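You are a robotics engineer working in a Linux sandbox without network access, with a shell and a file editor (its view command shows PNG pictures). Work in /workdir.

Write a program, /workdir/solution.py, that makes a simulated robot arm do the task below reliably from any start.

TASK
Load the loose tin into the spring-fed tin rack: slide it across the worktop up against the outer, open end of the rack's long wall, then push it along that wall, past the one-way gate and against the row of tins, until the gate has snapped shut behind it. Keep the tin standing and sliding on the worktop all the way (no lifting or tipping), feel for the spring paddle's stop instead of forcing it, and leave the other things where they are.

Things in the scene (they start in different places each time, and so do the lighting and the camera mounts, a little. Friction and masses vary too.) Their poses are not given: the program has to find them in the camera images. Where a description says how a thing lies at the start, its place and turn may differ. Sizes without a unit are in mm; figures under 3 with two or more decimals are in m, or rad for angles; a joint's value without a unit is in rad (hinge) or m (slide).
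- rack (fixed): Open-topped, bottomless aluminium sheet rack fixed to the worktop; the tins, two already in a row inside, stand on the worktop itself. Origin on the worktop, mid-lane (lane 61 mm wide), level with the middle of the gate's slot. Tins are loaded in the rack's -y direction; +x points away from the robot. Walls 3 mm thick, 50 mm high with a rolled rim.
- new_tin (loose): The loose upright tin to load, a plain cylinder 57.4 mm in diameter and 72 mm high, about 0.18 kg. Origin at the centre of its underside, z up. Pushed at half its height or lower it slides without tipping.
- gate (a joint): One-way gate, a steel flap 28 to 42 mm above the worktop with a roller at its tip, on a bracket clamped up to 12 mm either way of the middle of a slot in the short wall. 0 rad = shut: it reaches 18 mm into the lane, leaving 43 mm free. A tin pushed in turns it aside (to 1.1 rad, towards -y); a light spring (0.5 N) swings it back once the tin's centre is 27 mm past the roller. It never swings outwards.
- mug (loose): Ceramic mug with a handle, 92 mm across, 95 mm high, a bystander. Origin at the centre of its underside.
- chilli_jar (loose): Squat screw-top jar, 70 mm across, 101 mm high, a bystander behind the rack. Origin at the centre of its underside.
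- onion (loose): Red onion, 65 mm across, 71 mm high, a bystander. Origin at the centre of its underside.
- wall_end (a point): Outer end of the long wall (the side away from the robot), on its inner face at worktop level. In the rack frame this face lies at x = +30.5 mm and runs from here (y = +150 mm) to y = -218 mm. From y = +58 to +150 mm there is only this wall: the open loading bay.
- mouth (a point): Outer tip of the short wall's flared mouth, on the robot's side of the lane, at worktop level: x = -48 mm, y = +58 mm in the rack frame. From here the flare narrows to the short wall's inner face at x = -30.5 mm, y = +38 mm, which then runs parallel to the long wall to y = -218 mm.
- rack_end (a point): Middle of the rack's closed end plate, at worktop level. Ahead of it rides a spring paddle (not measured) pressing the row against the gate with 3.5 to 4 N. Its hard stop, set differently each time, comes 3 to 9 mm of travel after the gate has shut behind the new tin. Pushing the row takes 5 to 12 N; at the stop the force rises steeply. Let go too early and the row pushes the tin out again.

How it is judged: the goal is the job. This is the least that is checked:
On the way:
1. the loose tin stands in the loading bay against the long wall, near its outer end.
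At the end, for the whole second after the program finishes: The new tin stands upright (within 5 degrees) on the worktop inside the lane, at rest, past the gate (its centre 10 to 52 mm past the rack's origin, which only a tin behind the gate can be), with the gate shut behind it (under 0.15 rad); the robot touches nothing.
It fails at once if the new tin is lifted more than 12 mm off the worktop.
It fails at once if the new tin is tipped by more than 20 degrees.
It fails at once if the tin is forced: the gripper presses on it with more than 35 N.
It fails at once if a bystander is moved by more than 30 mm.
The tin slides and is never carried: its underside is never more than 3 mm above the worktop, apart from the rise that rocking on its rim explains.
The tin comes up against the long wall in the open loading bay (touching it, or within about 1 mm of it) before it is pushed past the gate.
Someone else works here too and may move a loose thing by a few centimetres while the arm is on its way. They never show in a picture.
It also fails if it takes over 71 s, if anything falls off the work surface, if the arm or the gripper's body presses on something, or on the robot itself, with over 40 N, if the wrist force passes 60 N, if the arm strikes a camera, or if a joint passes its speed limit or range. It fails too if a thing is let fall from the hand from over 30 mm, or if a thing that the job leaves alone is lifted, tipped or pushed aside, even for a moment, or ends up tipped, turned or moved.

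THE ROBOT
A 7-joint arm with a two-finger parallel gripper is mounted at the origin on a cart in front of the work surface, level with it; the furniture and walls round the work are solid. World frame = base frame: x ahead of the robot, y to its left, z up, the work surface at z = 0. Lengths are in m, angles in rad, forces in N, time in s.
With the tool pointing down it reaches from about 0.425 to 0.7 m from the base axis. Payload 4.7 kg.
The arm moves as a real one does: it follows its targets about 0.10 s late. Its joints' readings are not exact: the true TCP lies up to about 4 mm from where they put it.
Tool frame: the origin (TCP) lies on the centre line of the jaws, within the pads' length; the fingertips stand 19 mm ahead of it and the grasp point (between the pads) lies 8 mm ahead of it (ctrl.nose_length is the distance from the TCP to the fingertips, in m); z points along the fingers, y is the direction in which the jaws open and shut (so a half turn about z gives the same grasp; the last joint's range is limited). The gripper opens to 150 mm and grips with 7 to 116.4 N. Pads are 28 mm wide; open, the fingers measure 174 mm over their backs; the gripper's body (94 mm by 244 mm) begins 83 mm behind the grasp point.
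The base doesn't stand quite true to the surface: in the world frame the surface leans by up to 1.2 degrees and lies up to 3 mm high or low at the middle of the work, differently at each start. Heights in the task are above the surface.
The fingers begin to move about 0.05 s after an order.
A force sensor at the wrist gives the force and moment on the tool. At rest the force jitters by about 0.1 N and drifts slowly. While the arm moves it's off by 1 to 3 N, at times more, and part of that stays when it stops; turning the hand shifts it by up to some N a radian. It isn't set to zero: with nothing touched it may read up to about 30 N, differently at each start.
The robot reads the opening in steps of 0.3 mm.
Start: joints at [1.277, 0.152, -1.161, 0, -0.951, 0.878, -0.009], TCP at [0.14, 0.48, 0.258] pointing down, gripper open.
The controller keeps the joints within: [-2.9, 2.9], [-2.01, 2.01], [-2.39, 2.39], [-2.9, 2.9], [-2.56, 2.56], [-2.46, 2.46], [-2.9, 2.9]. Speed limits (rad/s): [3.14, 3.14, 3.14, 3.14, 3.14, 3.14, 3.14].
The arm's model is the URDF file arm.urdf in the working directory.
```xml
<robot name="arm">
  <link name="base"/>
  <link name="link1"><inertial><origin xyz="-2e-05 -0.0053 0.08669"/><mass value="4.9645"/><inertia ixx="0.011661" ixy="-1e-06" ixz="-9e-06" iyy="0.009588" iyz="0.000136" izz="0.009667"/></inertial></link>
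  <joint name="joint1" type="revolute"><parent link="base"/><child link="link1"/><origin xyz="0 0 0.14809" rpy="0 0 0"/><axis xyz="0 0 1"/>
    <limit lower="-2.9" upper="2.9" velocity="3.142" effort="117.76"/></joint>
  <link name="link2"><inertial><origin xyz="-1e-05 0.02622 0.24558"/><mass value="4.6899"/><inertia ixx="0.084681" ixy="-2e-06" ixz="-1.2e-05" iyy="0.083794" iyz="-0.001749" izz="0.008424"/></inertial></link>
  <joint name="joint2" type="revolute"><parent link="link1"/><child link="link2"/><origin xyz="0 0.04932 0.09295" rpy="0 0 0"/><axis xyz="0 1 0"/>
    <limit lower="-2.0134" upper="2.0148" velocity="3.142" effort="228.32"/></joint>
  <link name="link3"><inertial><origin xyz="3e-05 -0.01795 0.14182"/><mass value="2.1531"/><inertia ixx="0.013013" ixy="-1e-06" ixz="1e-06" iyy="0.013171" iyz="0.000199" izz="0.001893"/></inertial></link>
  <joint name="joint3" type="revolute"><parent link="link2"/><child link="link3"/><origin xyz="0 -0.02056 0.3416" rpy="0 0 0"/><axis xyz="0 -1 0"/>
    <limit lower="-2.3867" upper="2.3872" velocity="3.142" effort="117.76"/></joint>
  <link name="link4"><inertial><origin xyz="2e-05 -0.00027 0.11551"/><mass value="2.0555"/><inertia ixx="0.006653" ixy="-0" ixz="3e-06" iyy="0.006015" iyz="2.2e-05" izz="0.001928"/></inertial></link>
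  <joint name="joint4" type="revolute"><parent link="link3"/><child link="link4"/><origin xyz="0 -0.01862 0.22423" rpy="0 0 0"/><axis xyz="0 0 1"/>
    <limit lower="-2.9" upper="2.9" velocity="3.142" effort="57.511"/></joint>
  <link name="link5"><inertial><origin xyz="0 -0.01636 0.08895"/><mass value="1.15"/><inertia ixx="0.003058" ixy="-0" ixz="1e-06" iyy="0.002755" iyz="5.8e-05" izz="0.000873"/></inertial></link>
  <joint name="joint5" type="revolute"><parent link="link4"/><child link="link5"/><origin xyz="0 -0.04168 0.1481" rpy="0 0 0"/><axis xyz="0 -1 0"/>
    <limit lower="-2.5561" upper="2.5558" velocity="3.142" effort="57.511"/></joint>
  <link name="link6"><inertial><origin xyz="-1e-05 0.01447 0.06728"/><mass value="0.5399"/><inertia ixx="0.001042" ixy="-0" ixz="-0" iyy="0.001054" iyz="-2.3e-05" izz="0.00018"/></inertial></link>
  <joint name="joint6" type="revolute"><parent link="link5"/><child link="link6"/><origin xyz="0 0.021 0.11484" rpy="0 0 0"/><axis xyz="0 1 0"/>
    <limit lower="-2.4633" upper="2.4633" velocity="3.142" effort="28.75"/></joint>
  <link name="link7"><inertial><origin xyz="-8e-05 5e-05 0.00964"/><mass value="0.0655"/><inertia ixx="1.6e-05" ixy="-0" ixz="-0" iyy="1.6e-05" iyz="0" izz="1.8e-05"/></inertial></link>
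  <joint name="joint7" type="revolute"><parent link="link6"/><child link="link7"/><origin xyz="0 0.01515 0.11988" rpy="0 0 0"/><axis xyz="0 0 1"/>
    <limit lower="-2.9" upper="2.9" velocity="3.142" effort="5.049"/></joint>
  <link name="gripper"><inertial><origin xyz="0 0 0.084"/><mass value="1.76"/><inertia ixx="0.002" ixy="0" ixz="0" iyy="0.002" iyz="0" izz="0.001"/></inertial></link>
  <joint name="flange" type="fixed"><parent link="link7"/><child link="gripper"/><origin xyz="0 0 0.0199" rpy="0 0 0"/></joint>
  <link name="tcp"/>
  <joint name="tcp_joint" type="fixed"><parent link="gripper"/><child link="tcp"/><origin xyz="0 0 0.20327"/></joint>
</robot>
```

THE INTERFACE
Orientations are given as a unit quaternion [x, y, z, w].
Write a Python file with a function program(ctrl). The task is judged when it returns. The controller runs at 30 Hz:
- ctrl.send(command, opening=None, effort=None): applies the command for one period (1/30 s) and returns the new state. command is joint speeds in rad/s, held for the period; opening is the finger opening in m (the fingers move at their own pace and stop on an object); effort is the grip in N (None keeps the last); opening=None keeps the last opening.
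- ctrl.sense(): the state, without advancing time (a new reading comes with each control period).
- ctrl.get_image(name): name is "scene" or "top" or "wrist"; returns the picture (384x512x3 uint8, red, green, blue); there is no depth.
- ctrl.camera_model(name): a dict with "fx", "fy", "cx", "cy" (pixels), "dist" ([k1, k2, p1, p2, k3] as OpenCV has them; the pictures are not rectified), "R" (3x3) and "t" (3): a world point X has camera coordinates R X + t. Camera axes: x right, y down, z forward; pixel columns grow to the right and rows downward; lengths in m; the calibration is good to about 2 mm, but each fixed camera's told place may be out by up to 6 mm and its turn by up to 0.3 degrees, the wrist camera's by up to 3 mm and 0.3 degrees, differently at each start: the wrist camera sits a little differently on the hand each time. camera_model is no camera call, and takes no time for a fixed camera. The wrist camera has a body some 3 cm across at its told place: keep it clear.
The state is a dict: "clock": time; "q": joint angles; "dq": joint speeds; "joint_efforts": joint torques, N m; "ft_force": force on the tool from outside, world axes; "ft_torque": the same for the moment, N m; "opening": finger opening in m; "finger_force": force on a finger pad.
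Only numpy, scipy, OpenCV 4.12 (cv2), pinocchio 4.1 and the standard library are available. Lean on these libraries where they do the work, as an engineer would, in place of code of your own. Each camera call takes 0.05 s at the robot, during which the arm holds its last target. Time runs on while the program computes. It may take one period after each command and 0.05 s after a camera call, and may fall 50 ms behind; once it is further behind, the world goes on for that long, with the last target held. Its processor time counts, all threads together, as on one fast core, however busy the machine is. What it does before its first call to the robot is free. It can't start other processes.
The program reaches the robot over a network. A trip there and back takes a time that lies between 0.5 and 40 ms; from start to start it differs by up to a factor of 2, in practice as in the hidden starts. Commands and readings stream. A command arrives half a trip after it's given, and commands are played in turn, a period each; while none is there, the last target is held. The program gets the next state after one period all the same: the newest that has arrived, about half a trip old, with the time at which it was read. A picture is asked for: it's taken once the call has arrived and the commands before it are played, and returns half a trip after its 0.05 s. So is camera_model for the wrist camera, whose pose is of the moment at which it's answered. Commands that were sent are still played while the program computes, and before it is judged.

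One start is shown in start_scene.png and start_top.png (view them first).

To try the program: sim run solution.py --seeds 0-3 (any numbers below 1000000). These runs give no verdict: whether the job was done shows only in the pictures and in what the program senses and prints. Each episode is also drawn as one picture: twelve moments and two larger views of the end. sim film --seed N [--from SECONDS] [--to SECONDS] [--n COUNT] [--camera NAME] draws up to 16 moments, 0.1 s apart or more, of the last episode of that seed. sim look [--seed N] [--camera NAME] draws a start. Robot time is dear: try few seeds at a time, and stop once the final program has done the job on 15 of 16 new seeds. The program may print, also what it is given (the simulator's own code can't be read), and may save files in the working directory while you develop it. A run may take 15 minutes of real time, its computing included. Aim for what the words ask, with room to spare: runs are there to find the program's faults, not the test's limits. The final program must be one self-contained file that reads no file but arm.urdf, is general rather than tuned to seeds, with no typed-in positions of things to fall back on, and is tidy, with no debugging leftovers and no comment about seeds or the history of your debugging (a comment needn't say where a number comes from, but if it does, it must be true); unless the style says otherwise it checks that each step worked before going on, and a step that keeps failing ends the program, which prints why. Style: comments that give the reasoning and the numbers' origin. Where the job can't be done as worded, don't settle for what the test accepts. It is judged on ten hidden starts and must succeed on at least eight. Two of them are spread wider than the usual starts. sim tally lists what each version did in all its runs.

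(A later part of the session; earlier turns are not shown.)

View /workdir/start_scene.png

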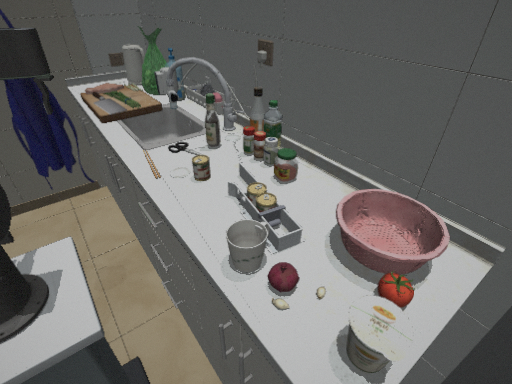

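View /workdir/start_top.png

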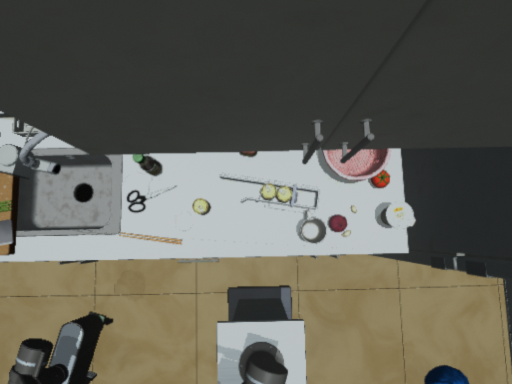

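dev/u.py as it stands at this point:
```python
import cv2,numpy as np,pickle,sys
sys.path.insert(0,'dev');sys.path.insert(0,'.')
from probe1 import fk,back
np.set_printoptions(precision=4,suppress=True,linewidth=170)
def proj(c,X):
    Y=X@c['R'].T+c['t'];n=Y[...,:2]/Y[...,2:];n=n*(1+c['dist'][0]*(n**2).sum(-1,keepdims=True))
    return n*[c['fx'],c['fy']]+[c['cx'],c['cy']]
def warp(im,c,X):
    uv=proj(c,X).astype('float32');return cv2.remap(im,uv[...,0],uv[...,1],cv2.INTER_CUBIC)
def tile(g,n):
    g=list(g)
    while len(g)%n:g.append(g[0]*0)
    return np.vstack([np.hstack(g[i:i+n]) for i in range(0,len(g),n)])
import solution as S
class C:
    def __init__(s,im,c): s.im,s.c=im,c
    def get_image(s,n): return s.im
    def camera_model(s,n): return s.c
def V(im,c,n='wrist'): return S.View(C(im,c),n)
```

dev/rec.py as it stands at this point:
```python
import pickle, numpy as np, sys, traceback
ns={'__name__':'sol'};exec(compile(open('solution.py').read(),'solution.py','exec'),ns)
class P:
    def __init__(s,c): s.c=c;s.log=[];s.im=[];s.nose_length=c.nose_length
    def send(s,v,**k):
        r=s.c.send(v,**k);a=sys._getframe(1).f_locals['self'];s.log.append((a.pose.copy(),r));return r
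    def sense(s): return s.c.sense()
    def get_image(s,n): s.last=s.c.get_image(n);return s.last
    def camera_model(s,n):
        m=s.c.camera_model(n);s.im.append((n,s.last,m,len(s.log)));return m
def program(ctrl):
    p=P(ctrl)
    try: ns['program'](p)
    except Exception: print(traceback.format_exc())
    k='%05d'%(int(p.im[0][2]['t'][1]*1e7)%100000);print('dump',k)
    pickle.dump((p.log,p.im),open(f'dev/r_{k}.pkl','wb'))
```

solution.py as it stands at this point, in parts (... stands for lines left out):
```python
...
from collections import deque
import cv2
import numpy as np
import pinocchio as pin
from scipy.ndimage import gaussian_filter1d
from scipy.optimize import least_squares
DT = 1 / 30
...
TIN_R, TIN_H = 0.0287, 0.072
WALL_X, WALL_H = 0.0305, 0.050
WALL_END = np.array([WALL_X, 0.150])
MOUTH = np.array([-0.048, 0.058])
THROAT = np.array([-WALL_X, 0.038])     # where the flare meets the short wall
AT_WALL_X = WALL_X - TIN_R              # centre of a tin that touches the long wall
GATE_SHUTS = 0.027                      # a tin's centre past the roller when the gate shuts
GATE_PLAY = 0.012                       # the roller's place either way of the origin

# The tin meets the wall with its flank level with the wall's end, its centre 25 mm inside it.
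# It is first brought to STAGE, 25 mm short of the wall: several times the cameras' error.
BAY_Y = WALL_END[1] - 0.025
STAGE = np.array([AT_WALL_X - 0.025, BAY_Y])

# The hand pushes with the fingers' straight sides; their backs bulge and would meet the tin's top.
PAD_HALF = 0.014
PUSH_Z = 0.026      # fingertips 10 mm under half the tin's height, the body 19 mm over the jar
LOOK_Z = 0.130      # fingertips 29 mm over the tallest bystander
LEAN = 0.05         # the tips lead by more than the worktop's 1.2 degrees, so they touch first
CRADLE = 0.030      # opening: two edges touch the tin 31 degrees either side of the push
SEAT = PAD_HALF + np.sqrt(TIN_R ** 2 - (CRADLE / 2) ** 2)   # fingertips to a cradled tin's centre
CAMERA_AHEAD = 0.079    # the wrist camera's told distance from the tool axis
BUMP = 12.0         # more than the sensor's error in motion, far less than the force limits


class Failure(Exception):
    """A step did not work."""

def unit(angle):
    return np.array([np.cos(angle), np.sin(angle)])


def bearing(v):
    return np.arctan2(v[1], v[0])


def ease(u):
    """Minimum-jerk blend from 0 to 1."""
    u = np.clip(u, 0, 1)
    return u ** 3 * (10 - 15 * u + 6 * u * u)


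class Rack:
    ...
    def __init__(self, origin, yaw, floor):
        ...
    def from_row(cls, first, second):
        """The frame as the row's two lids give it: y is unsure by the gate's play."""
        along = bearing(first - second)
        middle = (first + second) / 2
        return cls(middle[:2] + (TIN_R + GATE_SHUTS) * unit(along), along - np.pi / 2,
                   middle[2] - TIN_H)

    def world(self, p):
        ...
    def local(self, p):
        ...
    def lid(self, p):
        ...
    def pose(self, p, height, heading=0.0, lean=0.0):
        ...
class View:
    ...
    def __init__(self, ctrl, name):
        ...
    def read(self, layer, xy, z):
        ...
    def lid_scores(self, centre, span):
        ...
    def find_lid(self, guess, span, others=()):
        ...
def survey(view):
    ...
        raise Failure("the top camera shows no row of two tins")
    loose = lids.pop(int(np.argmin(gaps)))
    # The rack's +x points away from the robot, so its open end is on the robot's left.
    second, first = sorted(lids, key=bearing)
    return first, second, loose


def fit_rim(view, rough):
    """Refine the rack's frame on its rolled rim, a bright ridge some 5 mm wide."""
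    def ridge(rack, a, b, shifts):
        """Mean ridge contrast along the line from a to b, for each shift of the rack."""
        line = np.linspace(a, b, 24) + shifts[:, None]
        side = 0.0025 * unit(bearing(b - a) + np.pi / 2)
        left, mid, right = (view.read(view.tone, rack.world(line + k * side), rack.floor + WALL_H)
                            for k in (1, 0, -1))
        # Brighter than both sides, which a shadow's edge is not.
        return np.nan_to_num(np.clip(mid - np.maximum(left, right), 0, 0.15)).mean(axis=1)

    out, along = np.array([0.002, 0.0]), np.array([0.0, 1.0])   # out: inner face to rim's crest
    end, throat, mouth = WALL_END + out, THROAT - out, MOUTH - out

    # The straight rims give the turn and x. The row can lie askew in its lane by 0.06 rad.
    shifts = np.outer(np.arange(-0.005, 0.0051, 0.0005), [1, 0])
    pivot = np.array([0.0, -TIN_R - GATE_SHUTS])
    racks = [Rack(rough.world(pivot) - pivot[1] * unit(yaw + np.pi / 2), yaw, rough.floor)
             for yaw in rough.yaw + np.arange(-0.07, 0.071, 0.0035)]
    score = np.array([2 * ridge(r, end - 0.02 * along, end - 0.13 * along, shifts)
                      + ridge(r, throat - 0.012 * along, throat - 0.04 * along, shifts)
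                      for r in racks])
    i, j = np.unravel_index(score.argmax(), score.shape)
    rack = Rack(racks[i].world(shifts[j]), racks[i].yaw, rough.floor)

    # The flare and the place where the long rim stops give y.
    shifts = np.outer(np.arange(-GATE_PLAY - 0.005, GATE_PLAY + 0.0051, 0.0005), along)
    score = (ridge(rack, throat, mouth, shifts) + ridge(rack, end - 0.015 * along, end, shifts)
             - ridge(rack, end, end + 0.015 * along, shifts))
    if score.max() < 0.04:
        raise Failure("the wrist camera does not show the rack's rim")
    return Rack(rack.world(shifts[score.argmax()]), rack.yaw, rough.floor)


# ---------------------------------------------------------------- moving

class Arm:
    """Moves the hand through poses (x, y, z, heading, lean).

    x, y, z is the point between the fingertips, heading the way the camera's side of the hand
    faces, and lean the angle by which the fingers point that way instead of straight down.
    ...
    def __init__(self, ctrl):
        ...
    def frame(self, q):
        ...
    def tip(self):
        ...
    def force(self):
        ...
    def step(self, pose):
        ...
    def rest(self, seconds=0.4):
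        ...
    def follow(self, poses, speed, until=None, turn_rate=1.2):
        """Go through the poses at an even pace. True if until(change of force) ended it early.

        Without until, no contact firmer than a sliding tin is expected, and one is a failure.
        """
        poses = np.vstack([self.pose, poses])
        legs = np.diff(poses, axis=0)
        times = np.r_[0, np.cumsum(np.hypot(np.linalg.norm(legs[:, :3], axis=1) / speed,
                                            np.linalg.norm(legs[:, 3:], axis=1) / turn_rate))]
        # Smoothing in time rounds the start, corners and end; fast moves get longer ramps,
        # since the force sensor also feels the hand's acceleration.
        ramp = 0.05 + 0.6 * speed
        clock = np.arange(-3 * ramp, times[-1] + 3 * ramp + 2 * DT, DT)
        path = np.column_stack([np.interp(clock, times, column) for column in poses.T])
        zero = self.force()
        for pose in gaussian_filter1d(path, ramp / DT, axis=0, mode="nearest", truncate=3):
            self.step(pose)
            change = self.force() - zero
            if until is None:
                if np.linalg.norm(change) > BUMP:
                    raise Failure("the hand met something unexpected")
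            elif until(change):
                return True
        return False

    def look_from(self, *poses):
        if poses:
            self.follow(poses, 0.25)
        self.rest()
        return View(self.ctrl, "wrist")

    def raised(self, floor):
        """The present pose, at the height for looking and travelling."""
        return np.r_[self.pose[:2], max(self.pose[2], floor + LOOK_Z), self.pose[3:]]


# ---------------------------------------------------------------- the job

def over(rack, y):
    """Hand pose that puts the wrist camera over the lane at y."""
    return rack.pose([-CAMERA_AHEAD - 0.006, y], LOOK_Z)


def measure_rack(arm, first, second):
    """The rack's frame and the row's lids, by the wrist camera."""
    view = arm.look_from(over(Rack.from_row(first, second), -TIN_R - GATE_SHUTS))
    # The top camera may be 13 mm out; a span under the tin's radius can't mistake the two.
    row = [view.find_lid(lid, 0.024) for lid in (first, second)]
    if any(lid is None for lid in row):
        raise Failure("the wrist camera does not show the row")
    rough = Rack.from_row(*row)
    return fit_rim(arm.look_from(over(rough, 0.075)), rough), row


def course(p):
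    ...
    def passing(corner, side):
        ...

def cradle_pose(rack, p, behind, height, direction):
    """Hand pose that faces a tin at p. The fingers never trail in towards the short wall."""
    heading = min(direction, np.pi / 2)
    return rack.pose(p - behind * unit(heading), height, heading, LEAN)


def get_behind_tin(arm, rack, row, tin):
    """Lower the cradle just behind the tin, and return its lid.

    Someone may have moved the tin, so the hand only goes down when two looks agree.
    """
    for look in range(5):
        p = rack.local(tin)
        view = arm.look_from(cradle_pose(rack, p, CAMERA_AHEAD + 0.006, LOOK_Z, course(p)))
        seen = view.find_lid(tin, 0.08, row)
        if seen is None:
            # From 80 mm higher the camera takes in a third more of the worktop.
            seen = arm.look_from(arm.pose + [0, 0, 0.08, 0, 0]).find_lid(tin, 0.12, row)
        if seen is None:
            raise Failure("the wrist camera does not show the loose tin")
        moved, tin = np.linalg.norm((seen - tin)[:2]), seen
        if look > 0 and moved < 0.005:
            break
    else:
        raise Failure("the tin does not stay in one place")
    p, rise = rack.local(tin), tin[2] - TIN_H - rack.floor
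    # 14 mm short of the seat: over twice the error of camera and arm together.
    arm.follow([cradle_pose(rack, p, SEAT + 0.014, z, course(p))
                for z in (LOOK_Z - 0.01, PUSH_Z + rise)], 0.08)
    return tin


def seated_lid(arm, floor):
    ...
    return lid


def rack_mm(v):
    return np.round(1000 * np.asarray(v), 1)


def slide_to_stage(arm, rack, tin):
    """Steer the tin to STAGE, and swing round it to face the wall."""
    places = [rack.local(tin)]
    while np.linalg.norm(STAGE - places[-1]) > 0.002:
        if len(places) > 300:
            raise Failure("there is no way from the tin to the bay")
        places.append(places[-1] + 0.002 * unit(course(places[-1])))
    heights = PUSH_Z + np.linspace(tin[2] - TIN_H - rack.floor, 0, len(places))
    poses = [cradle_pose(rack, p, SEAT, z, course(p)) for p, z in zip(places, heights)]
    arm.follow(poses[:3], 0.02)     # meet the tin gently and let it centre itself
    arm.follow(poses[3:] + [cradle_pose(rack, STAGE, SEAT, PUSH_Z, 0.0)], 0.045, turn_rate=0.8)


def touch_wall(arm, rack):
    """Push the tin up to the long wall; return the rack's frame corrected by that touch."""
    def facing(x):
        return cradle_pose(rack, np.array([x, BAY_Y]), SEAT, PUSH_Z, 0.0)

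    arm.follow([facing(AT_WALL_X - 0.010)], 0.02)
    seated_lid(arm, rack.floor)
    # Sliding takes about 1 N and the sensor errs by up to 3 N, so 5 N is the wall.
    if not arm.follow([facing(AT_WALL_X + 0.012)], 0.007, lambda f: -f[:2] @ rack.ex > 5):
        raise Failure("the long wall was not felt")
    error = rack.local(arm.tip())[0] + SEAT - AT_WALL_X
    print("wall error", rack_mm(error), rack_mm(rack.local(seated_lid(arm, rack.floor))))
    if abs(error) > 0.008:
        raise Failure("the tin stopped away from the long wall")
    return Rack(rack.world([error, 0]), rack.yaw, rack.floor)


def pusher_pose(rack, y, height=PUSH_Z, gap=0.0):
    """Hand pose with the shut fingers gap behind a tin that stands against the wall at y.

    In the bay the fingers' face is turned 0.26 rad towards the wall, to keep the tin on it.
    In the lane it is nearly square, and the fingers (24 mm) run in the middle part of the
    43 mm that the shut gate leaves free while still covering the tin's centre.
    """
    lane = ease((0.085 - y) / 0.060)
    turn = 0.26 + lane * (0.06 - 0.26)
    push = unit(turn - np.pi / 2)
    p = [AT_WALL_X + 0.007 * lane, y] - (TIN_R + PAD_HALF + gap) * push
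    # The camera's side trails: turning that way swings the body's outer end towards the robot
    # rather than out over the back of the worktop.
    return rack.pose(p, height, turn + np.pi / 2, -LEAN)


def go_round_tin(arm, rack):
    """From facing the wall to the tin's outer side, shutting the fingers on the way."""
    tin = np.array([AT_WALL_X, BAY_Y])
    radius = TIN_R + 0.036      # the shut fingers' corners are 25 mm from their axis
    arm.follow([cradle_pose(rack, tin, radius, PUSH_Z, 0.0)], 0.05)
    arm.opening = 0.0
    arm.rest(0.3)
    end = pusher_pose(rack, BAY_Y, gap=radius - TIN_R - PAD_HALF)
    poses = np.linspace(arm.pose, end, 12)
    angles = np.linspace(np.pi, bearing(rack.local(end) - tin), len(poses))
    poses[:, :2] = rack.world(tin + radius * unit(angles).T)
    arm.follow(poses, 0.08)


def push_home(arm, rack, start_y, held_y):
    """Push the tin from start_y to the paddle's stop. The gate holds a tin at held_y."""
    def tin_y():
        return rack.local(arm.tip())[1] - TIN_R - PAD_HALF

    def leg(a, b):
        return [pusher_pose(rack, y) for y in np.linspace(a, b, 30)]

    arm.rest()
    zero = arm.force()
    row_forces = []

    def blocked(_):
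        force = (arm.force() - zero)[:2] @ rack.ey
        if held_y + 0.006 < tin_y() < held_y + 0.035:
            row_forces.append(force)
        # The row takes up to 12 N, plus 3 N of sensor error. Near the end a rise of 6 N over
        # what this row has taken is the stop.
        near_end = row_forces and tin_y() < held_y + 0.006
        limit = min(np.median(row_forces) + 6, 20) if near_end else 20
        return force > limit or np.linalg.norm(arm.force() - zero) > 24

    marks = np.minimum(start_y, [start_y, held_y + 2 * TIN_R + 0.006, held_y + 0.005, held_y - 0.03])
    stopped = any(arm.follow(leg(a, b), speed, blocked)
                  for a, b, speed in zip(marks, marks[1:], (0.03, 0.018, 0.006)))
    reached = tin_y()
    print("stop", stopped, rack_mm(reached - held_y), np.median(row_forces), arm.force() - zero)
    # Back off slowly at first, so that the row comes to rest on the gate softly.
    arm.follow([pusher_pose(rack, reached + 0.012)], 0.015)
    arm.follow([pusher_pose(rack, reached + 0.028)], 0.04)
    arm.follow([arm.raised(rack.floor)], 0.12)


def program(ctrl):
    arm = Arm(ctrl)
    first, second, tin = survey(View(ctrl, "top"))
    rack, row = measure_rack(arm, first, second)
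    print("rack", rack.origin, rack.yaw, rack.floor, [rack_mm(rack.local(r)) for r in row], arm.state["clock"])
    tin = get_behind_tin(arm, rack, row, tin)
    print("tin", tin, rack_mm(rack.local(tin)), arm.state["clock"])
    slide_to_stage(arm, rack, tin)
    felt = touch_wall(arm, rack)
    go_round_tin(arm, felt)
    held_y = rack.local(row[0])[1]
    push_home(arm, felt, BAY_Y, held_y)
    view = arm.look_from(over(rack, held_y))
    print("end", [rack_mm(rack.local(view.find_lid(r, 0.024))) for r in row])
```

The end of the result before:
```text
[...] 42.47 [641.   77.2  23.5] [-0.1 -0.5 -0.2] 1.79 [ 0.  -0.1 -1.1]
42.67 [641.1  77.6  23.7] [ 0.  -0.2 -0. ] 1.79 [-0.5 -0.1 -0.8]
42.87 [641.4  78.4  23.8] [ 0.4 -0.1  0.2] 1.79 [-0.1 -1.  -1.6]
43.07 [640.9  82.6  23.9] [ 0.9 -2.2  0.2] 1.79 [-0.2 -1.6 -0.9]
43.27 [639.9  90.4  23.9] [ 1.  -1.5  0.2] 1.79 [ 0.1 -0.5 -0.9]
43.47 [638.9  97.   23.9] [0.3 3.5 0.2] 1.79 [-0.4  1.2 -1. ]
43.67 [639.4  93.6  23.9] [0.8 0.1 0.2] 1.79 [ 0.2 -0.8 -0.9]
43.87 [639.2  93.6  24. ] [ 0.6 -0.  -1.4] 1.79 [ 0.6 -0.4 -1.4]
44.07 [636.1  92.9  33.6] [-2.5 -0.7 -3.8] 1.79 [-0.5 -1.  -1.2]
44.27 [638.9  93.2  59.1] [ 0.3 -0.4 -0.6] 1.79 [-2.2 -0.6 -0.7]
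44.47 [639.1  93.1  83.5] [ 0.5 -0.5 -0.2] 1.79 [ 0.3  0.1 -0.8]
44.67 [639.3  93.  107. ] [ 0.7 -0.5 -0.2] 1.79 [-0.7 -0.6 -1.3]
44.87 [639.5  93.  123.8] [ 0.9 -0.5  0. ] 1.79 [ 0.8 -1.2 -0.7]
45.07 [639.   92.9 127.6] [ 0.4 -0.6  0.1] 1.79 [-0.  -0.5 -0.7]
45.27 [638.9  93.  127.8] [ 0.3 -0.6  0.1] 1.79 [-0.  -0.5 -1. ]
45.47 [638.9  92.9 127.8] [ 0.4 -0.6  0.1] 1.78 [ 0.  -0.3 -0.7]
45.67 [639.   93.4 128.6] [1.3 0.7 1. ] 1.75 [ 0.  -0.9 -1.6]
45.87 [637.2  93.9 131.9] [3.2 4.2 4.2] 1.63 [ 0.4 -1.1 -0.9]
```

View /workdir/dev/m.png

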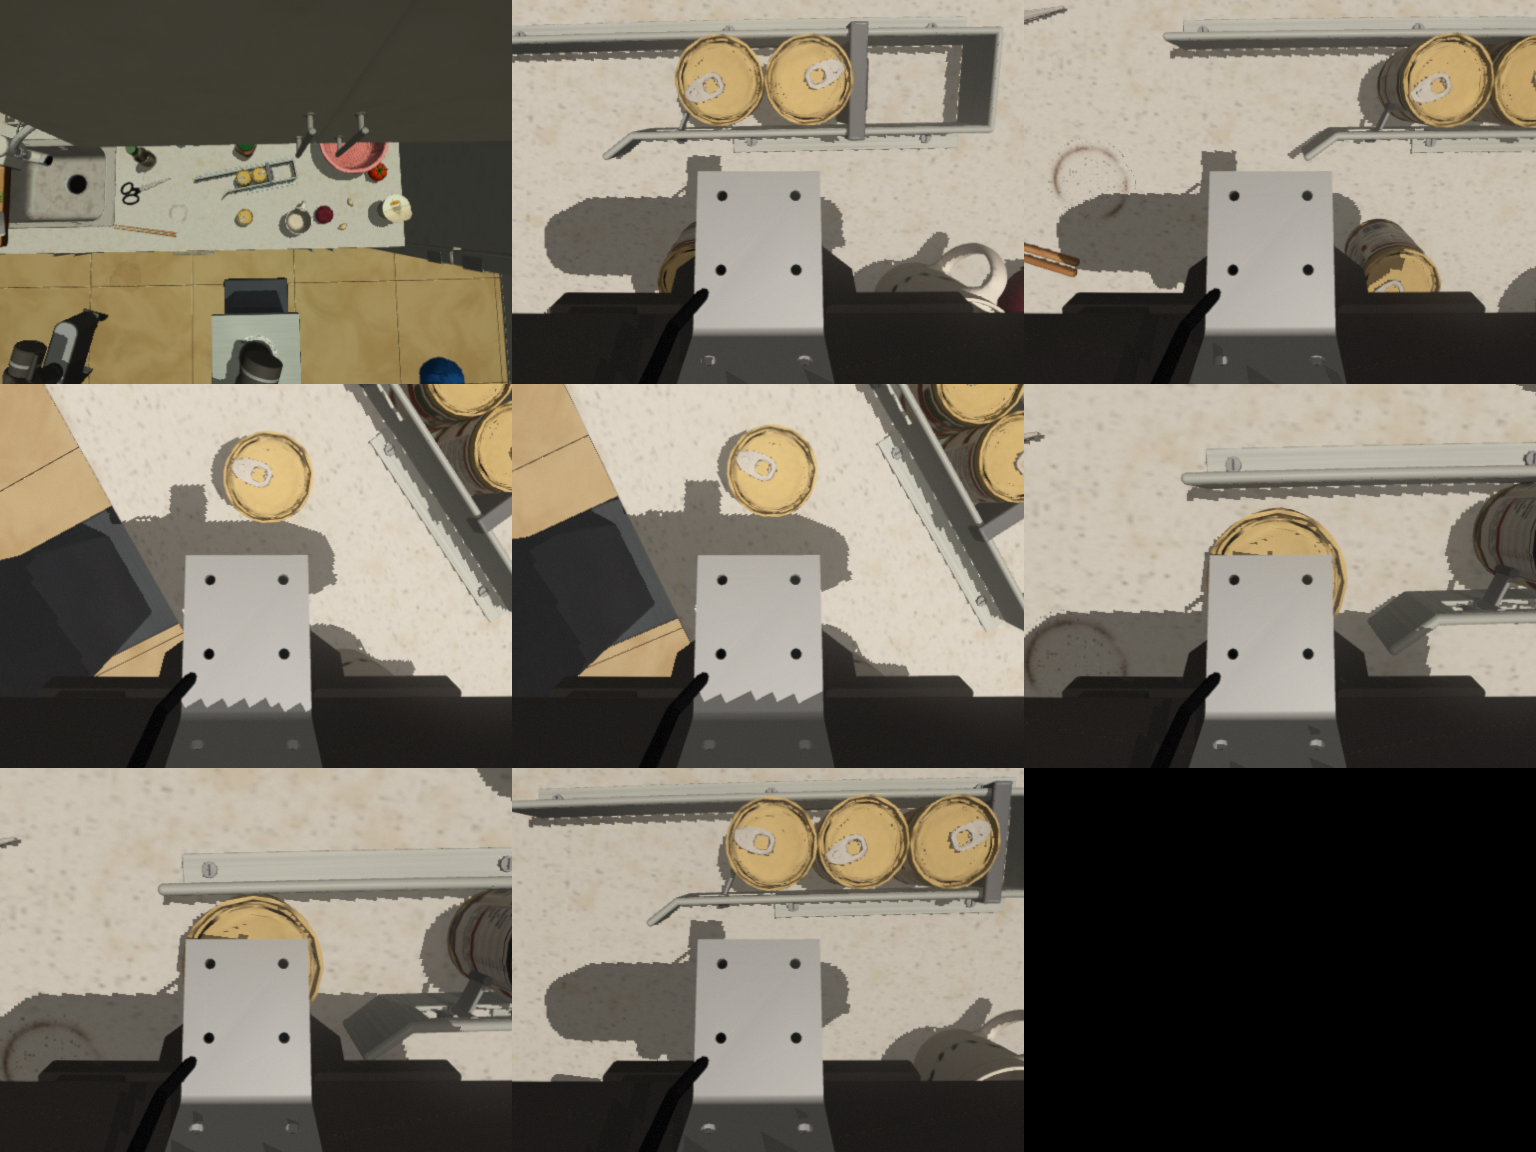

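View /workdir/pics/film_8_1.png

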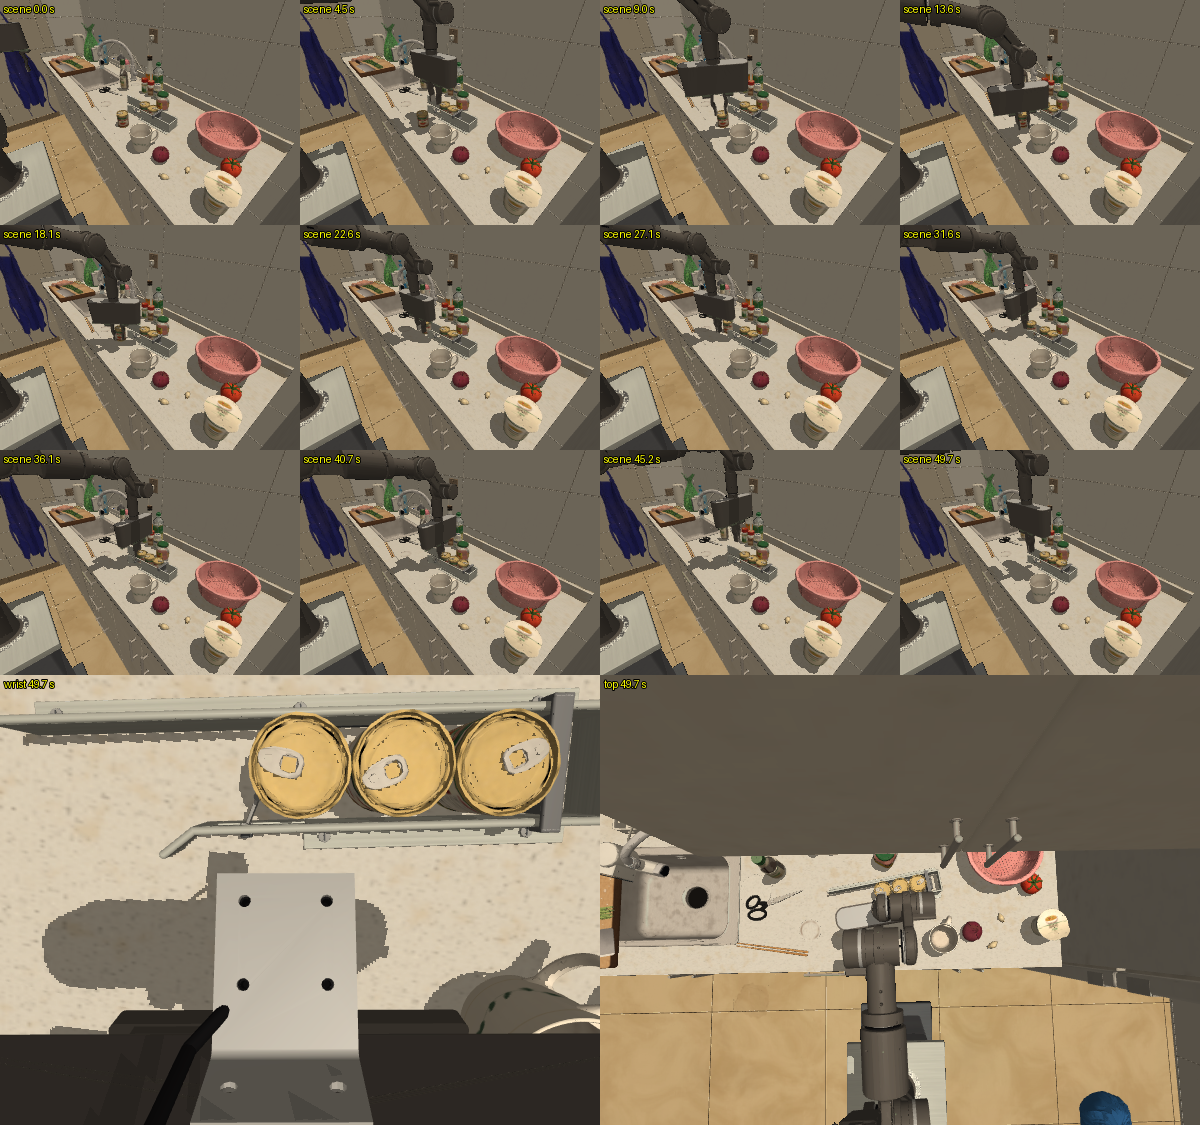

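```bash
cd /workdir; cat > dev/rim.py <<'E'
from u import *
import glob
cases=[]
for i in (1,2):
    d=pickle.load(open(f'dev/p1_{i}.pkl','rb'));cases.append([d[k][:2] for k in ('top','rack2','rack')])
for f in sorted(glob.glob('dev/r_*.pkl')): cases.append([i[1:3] for i in pickle.load(open(f,'rb'))[1][:3]])
out=[]
for t,a,b in cases:
    f,s,l=S.survey(V(*t,'top'));row=[V(*a).find_lid(x,.024) for x in (f,s)];r0=S.Rack.from_row(*row);r=S.fit_rim(V(*b),r0)
    print(r.yaw-r0.yaw,[r.local(x)*1e3 for x in row])
    for im,c in (a,b):
        y,x=np.meshgrid(.18-np.arange(900)*.0003,.06-np.arange(420)*.0003)
        X=r.world(np.stack([x,y],-1));o=warp(im,c,np.dstack([X,x*0+r.floor+.05]))
        for p in ((.0305,.15),(.0305,.1),(.0305,.02),(-.048,.058),(-.0305,.038),(-.0305,0),(-.0305,-.08)): cv2.circle(o,(int((.18-p[1])/.0003),int((.06-p[0])/.0003)),2,(255,0,0),-1)
        out.append(o)
cv2.imwrite('dev/m.png',tile(out,2)[...,::-1])
E
python3 dev/rim.py
```

View /workdir/dev/m.png

```text
0.01750000000000007 [array([  0.9972, -28.7899]), array([  0.0028, -85.6101])]
0.010500000000000065 [array([  2.2988, -27.2454]), array([  1.7012, -84.1546])]
-0.010499999999999954 [array([  3.6967, -12.3124]), array([  4.3033, -70.0876])]
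```

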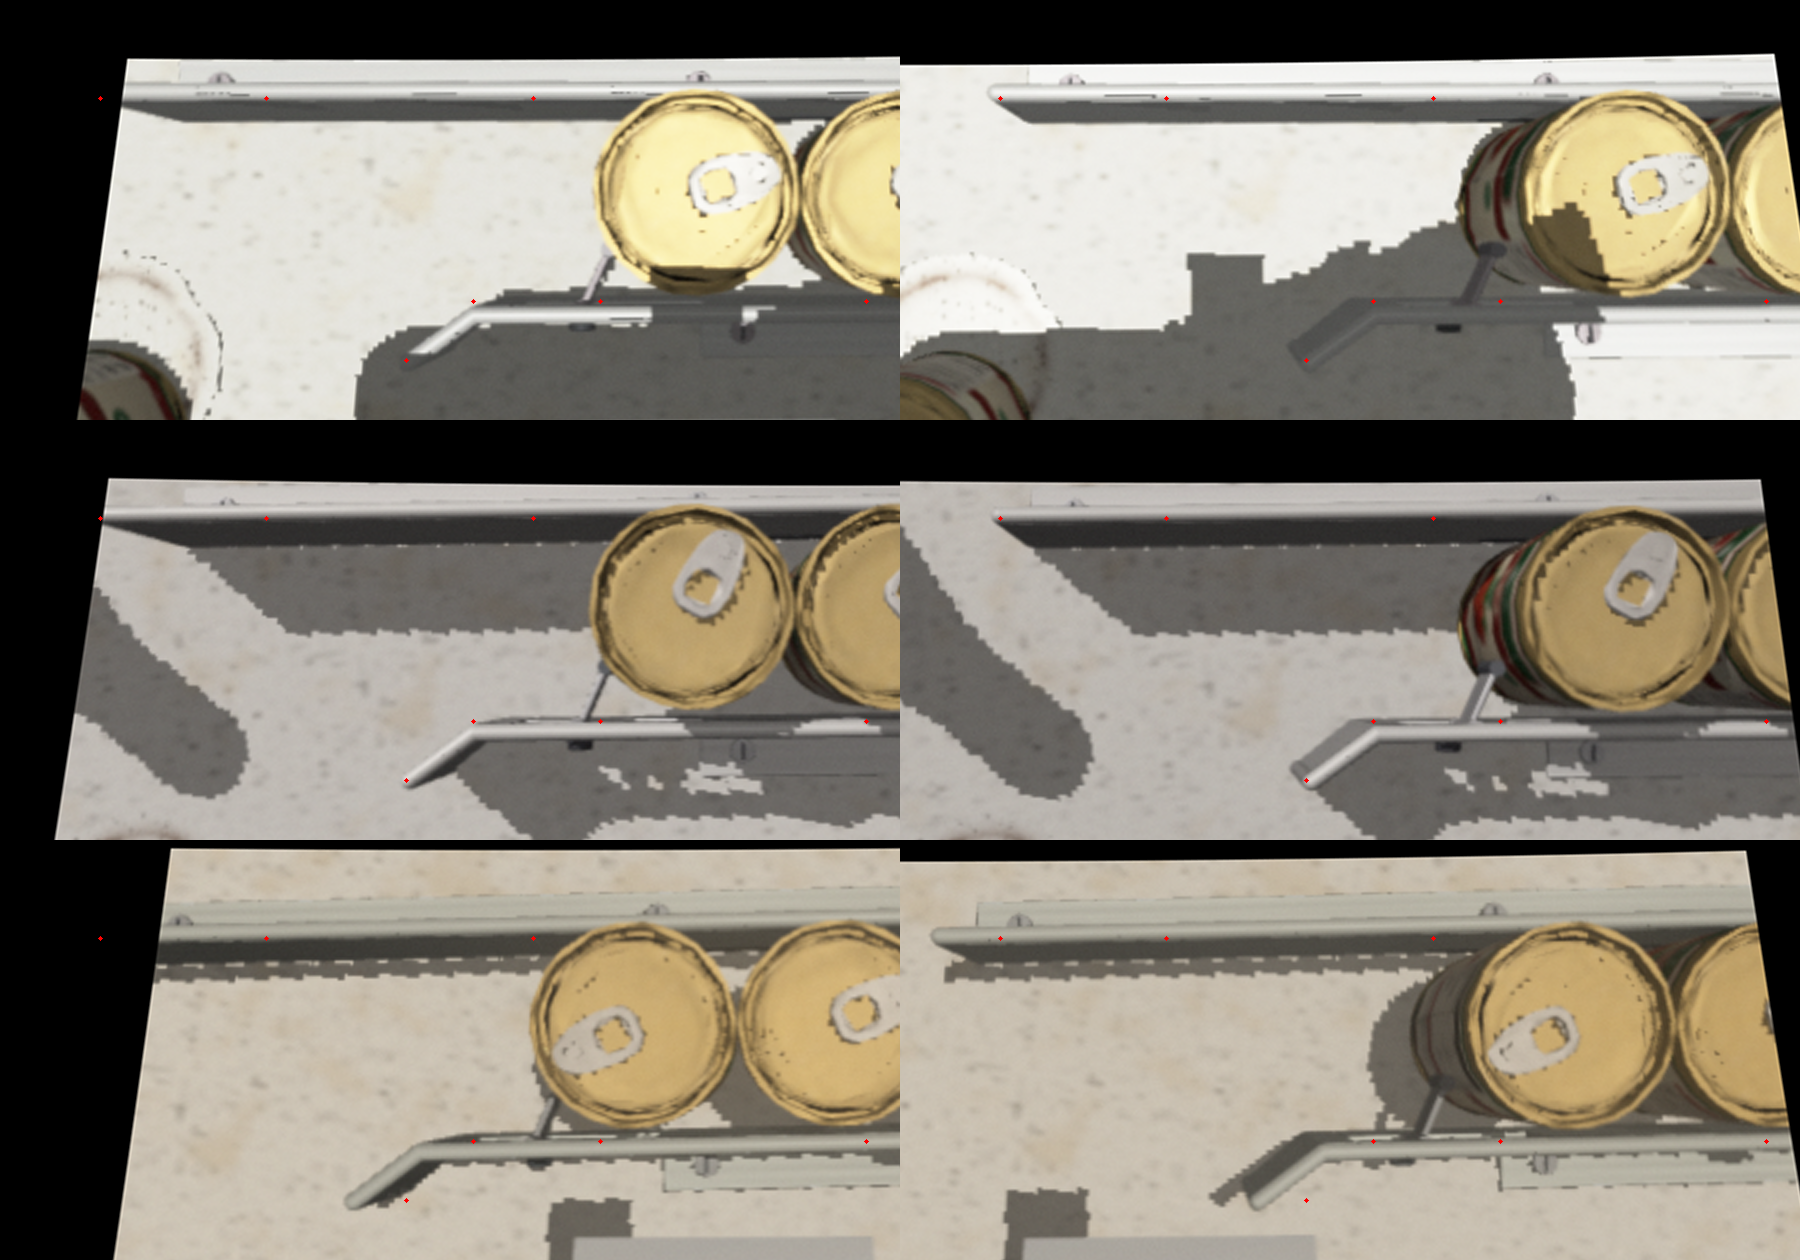

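```bash
cd /workdir; python3 - <<'E'
s=open('solution.py').read()
def cut(a,b,new):
    global s
    i=s.index(a);j=s.index(b,i) if b else len(s)
    s=s[:i]+new+s[j:]
cut('def fit_rim','# ---------------------------------------------------------------- moving','''def fit_wall(view, rough):
    """Refine the rack's turn and y on the long wall, whatever its shading in this light."""
    ys = np.arange(0.020, WALL_END[1] + GATE_PLAY + 0.009, 0.001)
    surely_wall = ys < WALL_END[1] - GATE_PLAY - 0.005

    def edges(rack, x_from, x_to):
        """The change of tone across the wall, one row for each y."""
        grid = np.stack(np.meshgrid(np.arange(x_from, x_to, 0.0003), ys), axis=-1)
        tone = view.read(view.tone, rack.world(grid), rack.floor + WALL_H)
        return np.nan_to_num(gaussian_filter1d(tone, 1.5, order=1, mode="nearest"))

    def sharpness(rack):
        return np.sum(edges(rack, WALL_X - 0.015, WALL_X + 0.015)[surely_wall].mean(axis=0) ** 2)

    # At the right turn the wall's edges add up sharply. The frame is turned about the row,
    # which can lie askew in its lane by 0.06 rad (3.6 mm of play over one diameter).
    turned = (Rack(rough.world([0, ROW_Y]) - ROW_Y * unit(yaw + np.pi / 2), yaw, rough.floor)
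              for yaw in rough.yaw + np.arange(-0.08, 0.081, 0.002))
    rack = max(turned, key=sharpness)

    # The wall ends where the rows stop resembling the rim's typical row.
    rim = edges(rack, WALL_X - 0.003, WALL_X + 0.006)
    typical = np.median(rim[surely_wall], axis=0)
    size = np.linalg.norm(typical)
    if size < 0.02:
        raise Failure("the wrist camera does not show the long wall")
    likeness = rim @ typical / (size * np.maximum(np.linalg.norm(rim, axis=1), 0.3 * size))
    # The rim's rounded tip overhangs the end by about 2 mm.
    shift = ys[np.cumsum(likeness - 0.5).argmax()] - 0.002 - WALL_END[1]
    print("shift", shift, size, rack.yaw - rough.yaw)
    if abs(shift) > GATE_PLAY + 0.003:
        return rack     # a shadow hides the end; the row's y is good enough for the bay's width
    return Rack(rack.world([0, shift]), rack.yaw, rack.floor)


''')
s=s.replace('fit_rim(','fit_wall(')
s=s.replace("\n\n# The tin meets the wall","\nROW_Y = -GATE_SHUTS - TIN_R             # between the row's two tins, give or take that play\n\n# The tin meets the wall")
s=s.replace('''middle[:2] + (TIN_R + GATE_SHUTS) * unit(along), along - np.pi / 2,
                   middle[2] - TIN_H)''','''middle[:2] - ROW_Y * unit(along), along - np.pi / 2, middle[2] - TIN_H)''')
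s=s.replace("second), -TIN_R - GATE_SHUTS))","second), ROW_Y))")
s=s.replace('''        poses = np.vstack([self.pose, poses])
        legs = np.diff(poses, axis=0)
''','''        poses = np.vstack([self.pose, poses])
        legs = np.diff(poses, axis=0)
''')
cut("        ramp = 0.05","    def look_from",'''        ramp = 0.05 + 0.5 * speed * min(times[-1], 1.0)
        clock = np.arange(-2.5 * ramp, times[-1] + 2.5 * ramp + 2 * DT, DT)
        path = np.column_stack([np.interp(clock, times, column) for column in poses.T])
        path = gaussian_filter1d(path, ramp / DT, axis=0, mode="nearest", truncate=2.5)
        zero = self.force()
        for i, pose in enumerate(path):
            self.step(pose)
            change = self.force() - zero
            if until is None and np.linalg.norm(change) > BUMP:
                # The target runs ahead of the arm, so it is taken back to release the contact.
                for earlier in path[i::-1][:10]:
                    self.step(earlier)
                raise Failure("the hand met something unexpected")
            if until is not None and until(change):
                return True
        return False

    def withdraw(self, pose, speed):
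        """Move away from a contact; the force falling off is no bump."""
        self.follow([pose], speed, until=lambda change: False)

''')
cut("def get_behind_tin","def slide_to_stage",'''def find_tin(arm, rack, row, guesses):
    """The loose tin's lid, measured from straight above; it is sought at each guess in turn."""
    for tin in guesses:
        for _ in range(4):
            p = rack.local(tin)
            view = arm.look_from(cradle_pose(rack, p, CAMERA_AHEAD, LOOK_Z, course(p)))
            guess, tin = tin, view.find_lid(tin, 0.10, row)
            if tin is None:
                # From 80 mm higher the camera's field is a third wider.
                tin = arm.look_from(arm.pose + [0, 0, 0.08, 0, 0]).find_lid(guess, 0.14, row)
            if tin is None:
                break
            if apart(tin, guess) < 0.012:   # then the whole lid was in sight
                return tin
    raise Failure("the wrist camera does not show the loose tin")


def get_behind_tin(arm, rack, tin):
    """Lower the cradle just behind the tin.

    Someone may move the tin, so it is checked again before the fingers pass its lid and after.
    """
    p, rise = rack.local(tin), tin[2] - TIN_H - rack.floor
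    for height in (TIN_H + 0.015, PUSH_Z):
        # 16 mm short of the seat: twice the error of camera and arm together.
        arm.follow([cradle_pose(rack, p, SEAT + 0.016, rise + height, course(p))], 0.08)
        seen = arm.look_from().find_lid(tin, 0.012)
        print("check", None if seen is None else rack_mm(seen - tin))
        if seen is None or apart(seen, tin) > 0.007:
            raise Failure("the tin has been moved")


def rack_mm(v):
    return np.round(1000 * np.asarray(v), 1)


''')
s=s.replace('''def ease(u)''','''def apart(a, b):
    """Distance along the worktop."""
    return np.linalg.norm(a[:2] - b[:2])


def ease(u)''')
s=s.replace("CAMERA_AHEAD = 0.079    # the wrist camera's told distance from the tool axis","CAMERA_AHEAD = 0.085    # tool axis to the middle of what the wrist camera sees past its bracket")
s=s.replace("-CAMERA_AHEAD - 0.006","-CAMERA_AHEAD")
cut("    arm.follow([facing(AT_WALL_X - 0.010)]","def pusher_pose",'''    arm.follow([facing(AT_WALL_X - 0.010)], 0.025)
    # Sliding takes about 1 N and the sensor errs by up to 3 N, so 5 N is the wall.
    if not arm.follow([facing(AT_WALL_X + 0.015)], 0.008, lambda f: -f[:2] @ rack.ex > 5):
        raise Failure("the long wall was not felt")
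    error = rack.local(arm.tip())[0] + SEAT - AT_WALL_X
    arm.withdraw(facing(AT_WALL_X + SEAT - ORBIT), 0.05)
    arm.opening = 0.0
    tin = arm.look_from().find_lid(rack.lid([AT_WALL_X, BAY_Y]), 0.02)
    print("wall error", rack_mm(error), rack_mm(rack.local(tin)), rack_mm(tin[2] - TIN_H - rack.floor))
    if tin is None or abs(error) > 0.009 or apart(tin, rack.lid([AT_WALL_X, BAY_Y])) > 0.009:
        raise Failure("the tin is not at the long wall's end")
    return Rack(rack.world([error, 0]), rack.yaw, rack.floor)


''')
s=s.replace("CAMERA_AHEAD = 0.085","ORBIT = TIN_R + 0.036   # for going round the tin: the shut fingers' corners reach 25 mm\nCAMERA_AHEAD = 0.085")
cut("def go_round_tin",None,'''def go_round_tin(arm, rack):
    """Take the shut fingers from facing the wall to the tin's outer side."""
    tin = np.array([AT_WALL_X, BAY_Y])
    end = pusher_pose(rack, BAY_Y, gap=ORBIT - TIN_R - PAD_HALF)
    poses = np.linspace(arm.pose, end, 12)
    angles = np.linspace(np.pi, bearing(rack.local(end) - tin), len(poses))
    poses[:, :2] = rack.world(tin + ORBIT * unit(angles).T)
    arm.follow(poses, 0.08)


def push_home(arm, rack, start_y, held_y):
    """Push the tin from start_y to the paddle's stop and let go. The gate holds it at held_y."""
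    def tin_y():
        return rack.local(arm.tip())[1] - TIN_R - PAD_HALF

    def leg(a, b):
        return [pusher_pose(rack, y) for y in np.linspace(a, b, 30)]

    def blocked(_):
        change = arm.force() - zero
        force, to_go = change[:2] @ rack.ey, tin_y() - held_y
        if 0.006 < to_go < 0.035:
            row_forces.append(force)
        # Near the end, 6 N over what this row has taken is the stop. Anywhere, 20 N is more
        # than the row's 12 N and the sensor's 3 N explain, and well short of the 35 N limit.
        return (np.linalg.norm(change) > 20
                or (to_go < 0.006 and len(row_forces) > 0 and force > np.median(row_forces) + 6))

    arm.rest(0.3)
    zero, row_forces = arm.force(), []
    # Briskly up to the row, slower against it, and at a creep where the stop can be.
    marks = np.minimum(start_y, [start_y, held_y + 2 * TIN_R + 0.006, held_y + 0.004, held_y - 0.025])
    stopped = any(arm.follow(leg(a, b), speed, blocked)
                  for a, b, speed in zip(marks, marks[1:], (0.035, 0.02, 0.007)))
    reached = tin_y()
    print("stop", stopped, rack_mm(reached - held_y), np.median(row_forces), arm.force() - zero)
    # Slowly, so that the row comes to rest on the gate softly, and clear of the tin before rising.
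    arm.withdraw(pusher_pose(rack, reached + 0.022), 0.018)
    if not stopped:
        raise Failure("the paddle's stop was not felt")


def bring_to_wall(arm, rack, row, tin):
    """Get the tin against the wall's end; return the rack's frame as the hand felt it."""
    guesses = [tin]
    for tries_left in (2, 1, 0):
        arm.opening = CRADLE
        tin = find_tin(arm, rack, row, guesses)
        print("tin", tin, rack_mm(rack.local(tin)), arm.state["clock"])
        try:
            guesses = [tin]
            get_behind_tin(arm, rack, tin)
            guesses = [rack.lid(STAGE), (tin + rack.lid(STAGE)) / 2, tin]
            slide_to_stage(arm, rack, tin)
            return touch_wall(arm, rack)
        except Failure as why:
            if not tries_left:
                raise
            print(f"Trying again: {why}.")
            arm.withdraw(arm.pose - np.r_[0.012 * unit(arm.pose[3]), 0, 0, 0], 0.05)
            arm.rise()


def load(arm, rack, felt, row):
    """Push the tin from the wall's end to behind the gate, and see that it stays there."""
    y, held_y = BAY_Y, rack.local(row[0])[1]
    go_round_tin(arm, felt)
    for tries_left in (1, 0):
        push_home(arm, felt, y, held_y)
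        arm.rise()
        # The spring drives the row back until the shut gate holds it. So the gate has shut if
        # there are three lids and the first stands where the row's first stood before.
        view = arm.look_from(over(rack, held_y - TIN_R))
        places = [row[0] - np.r_[2 * TIN_R * i * rack.ey, 0] for i in range(3)]
        lids = [view.find_lid(place, 0.012) for place in places]
        print("end", [None if l is None else rack_mm(l - p) for l, p in zip(lids, places)])
        if all(lid is not None for lid in lids) and apart(lids[0], row[0]) < 0.004:
            return
        tin = view.find_lid(rack.lid([0, held_y + TIN_R + 0.01]), TIN_R)
        if tin is None or not tries_left:
            raise Failure("the gate does not hold the tin")
        print("Trying again: the tin is not behind the gate.")
        y = rack.local(tin)[1]
        arm.follow([pusher_pose(felt, y, LOOK_Z, gap=0.015)], 0.25)
        arm.follow([pusher_pose(felt, y, gap=0.015)], 0.06)


def program(ctrl):
    arm = Arm(ctrl)
    try:
        first, second, tin = survey(View(ctrl, "top"))
        rack, row = measure_rack(arm, first, second)
        print("rack", rack.origin, rack.yaw, rack.floor, [rack_mm(rack.local(r)) for r in row], arm.state["clock"])
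        felt = bring_to_wall(arm, rack, row, tin)
        load(arm, rack, felt, row)
        print("Done: the stop was felt and the gate holds the tin.")
    except Failure as why:
        print(f"Gave up: {why}.")
''')
cut("    def raised","# ---------------------------------------------------------------- the job",'''    def rise(self):
        """Straight up to the height for looking and travelling."""
        self.follow([np.r_[self.pose[:2], max(self.pose[2], LOOK_Z), self.pose[3:]]], 0.15)


''')
open('solution.py','w').write(s)
E
sed -i 's/fit_rim/fit_wall/' dev/rim.py; python3 dev/rim.py;  sim run dev/rec.py --seeds 2-5
```

```text
shift -0.0009999999999998899 0.30799598 0.020000000000000087
0.020000000000000087 [array([  0.5683, -26.2912]), array([ -0.5683, -83.1088])]
shift -0.0029999999999998916 0.3549996 0.02200000000000009
0.02200000000000009 [array([  0.626 , -24.2507]), array([ -0.626 , -81.1493])]
shift -0.0009999999999998899 0.2396402 0.012000000000000066
0.012000000000000066 [array([  0.3467, -25.8129]), array([ -0.3467, -83.5871])]
seed 2: ran (40.53 s, 0.12 s of it while the program computed)
  peaks (forces smoothed over 0.04 s; joint_speed as a share of its limit): {'wrist_N': 14.26, 'joint_speed': 0.33}; upsets: ['new_tin was moved 19 mm at 2.6 s']
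  printed:
    shift -0.008999999999999897 0.3863594 0.010000000000000064
    rack [0.62268809 0.05426347] -0.16522183245199712 -0.0024311842663071598 [array([  0.3, -17.9]), array([ -0.3, -75.5])] 5.8917
    tin [0.54569735 0.1526381  0.06954011] [-92.1  84.4] 8.6833
    check [-0.7  0.   0. ]
    check [-0.9  0.1  0. ]
    wall error 2.1 [ -0.8 123.1] 0.0
    stop True -9.3 5.893991735904821 [ 2.11116463 11.72076642 -0.96929948]
    end [array([ 0. , -0.8,  0.4]), array([-0.1, -0.9,  0.7]), array([-0.4,  0.3,  2.4])]
    Done: the stop was felt and the gate holds the tin.
    dump 53831
seed 3: ran (42.03 s, 0.19 s of it while the program computed)
  peaks (forces smoothed over 0.04 s; joint_speed as a share of its limit): {'wrist_N': 12.48, 'joint_speed': 0.37}; upsets: ['new_tin was moved 25 mm at 1.8 s']
  printed:
    shift -0.0029999999999998916 0.29660916 0.010000000000000078
    rack [0.57970832 0.10532705] 0.03321839546764978 -0.0038597977836795777 [array([  0.3, -23.9]), array([ -0.3, -81.5])] 5.7417
    tin [0.49497117 0.28580967 0.06442595] [-78.7 183.2] 9.0583
    check [-0.6  0.2  0. ]
    check [-0.4 -0.5  0. ]
    wall error 0.9 [ -0.7 126.1] 0.0
    stop True -12.5 5.476478616517014 [-0.26333647 11.69440881 -0.19490486]
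    end [array([-2.1, -1.1, -0.5]), array([ 0.2, -1.3, -1. ]), array([-0. , -0.2,  1.2])]
    Done: the stop was felt and the gate holds the tin.
    dump 11071
seed 4: ran (42.87 s, 0.07 s of it while the program computed)
  peaks (forces smoothed over 0.04 s; joint_speed as a share of its limit): {'wrist_N': 13.35, 'joint_speed': 0.34}
  printed:
    shift -0.0019999999999998908 0.36361197 0.014000000000000068
    rack [0.64081698 0.02685988] -0.16220584673251953 -0.002082342970095588 [array([  0.4, -24.8]), array([ -0.4, -82.6])] 6.0333
    tin [0.55403331 0.28156096 0.06745881] [-126.8  237.3] 8.6
    check [-0.4 -0.3  0. ]
    check [-0.5 -0.8  0. ]
    wall error 0.0 [1.000e-01 1.254e+02] 0.0
    stop True -10.2 5.812420904499809 [ 1.20431746 11.94791607  0.13275579]
    end [array([-0.3,  0.1, -0. ]), array([-0.3, -0.3,  0.3]), array([-1.9,  0.7,  3.4])]
    Done: the stop was felt and the gate holds the tin.
    dump 60840
seed 5: ran (40.35 s, 0.17 s of it while the program computed)
  peaks (forces smoothed over 0.04 s; joint_speed as a share of its limit): {'wrist_N': 13.18, 'joint_speed': 0.33}
  printed:
    shift 1.1102230246251565e-16 0.41816577 0.014000000000000082
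    rack [0.64513783 0.01325357] -0.08751422407148428 -0.00436679617502754 [array([  0.4, -27.1]), array([ -0.4, -84.3])] 6.0833
    tin [0.48835572 0.19123923 0.06827833] [-171.7  163.6] 8.325
    check [-0.3 -0.4  0. ]
    check [-0.5 -0.3  0. ]
    wall error -2.4 [ -0.7 123.5] 0.0
    stop True -5.1 6.192850439874462 [ 2.11921594 12.06312657 -1.02927093]
    end [array([-0.2, -1.4,  0.3]), array([-0.2, -1.6,  0.6]), array([-1.9, -0.1,  2.1])]
    Done: the stop was felt and the gate holds the tin.
    dump 06185
seed 2 drawn, picture: /workdir/pics/film_12_2.png
seed 3 drawn, picture: /workdir/pics/film_12_3.png
seed 4 drawn, picture: /workdir/pics/film_12_4.png
seed 5 drawn, picture: /workdir/pics/film_12_5.png
4 run
```

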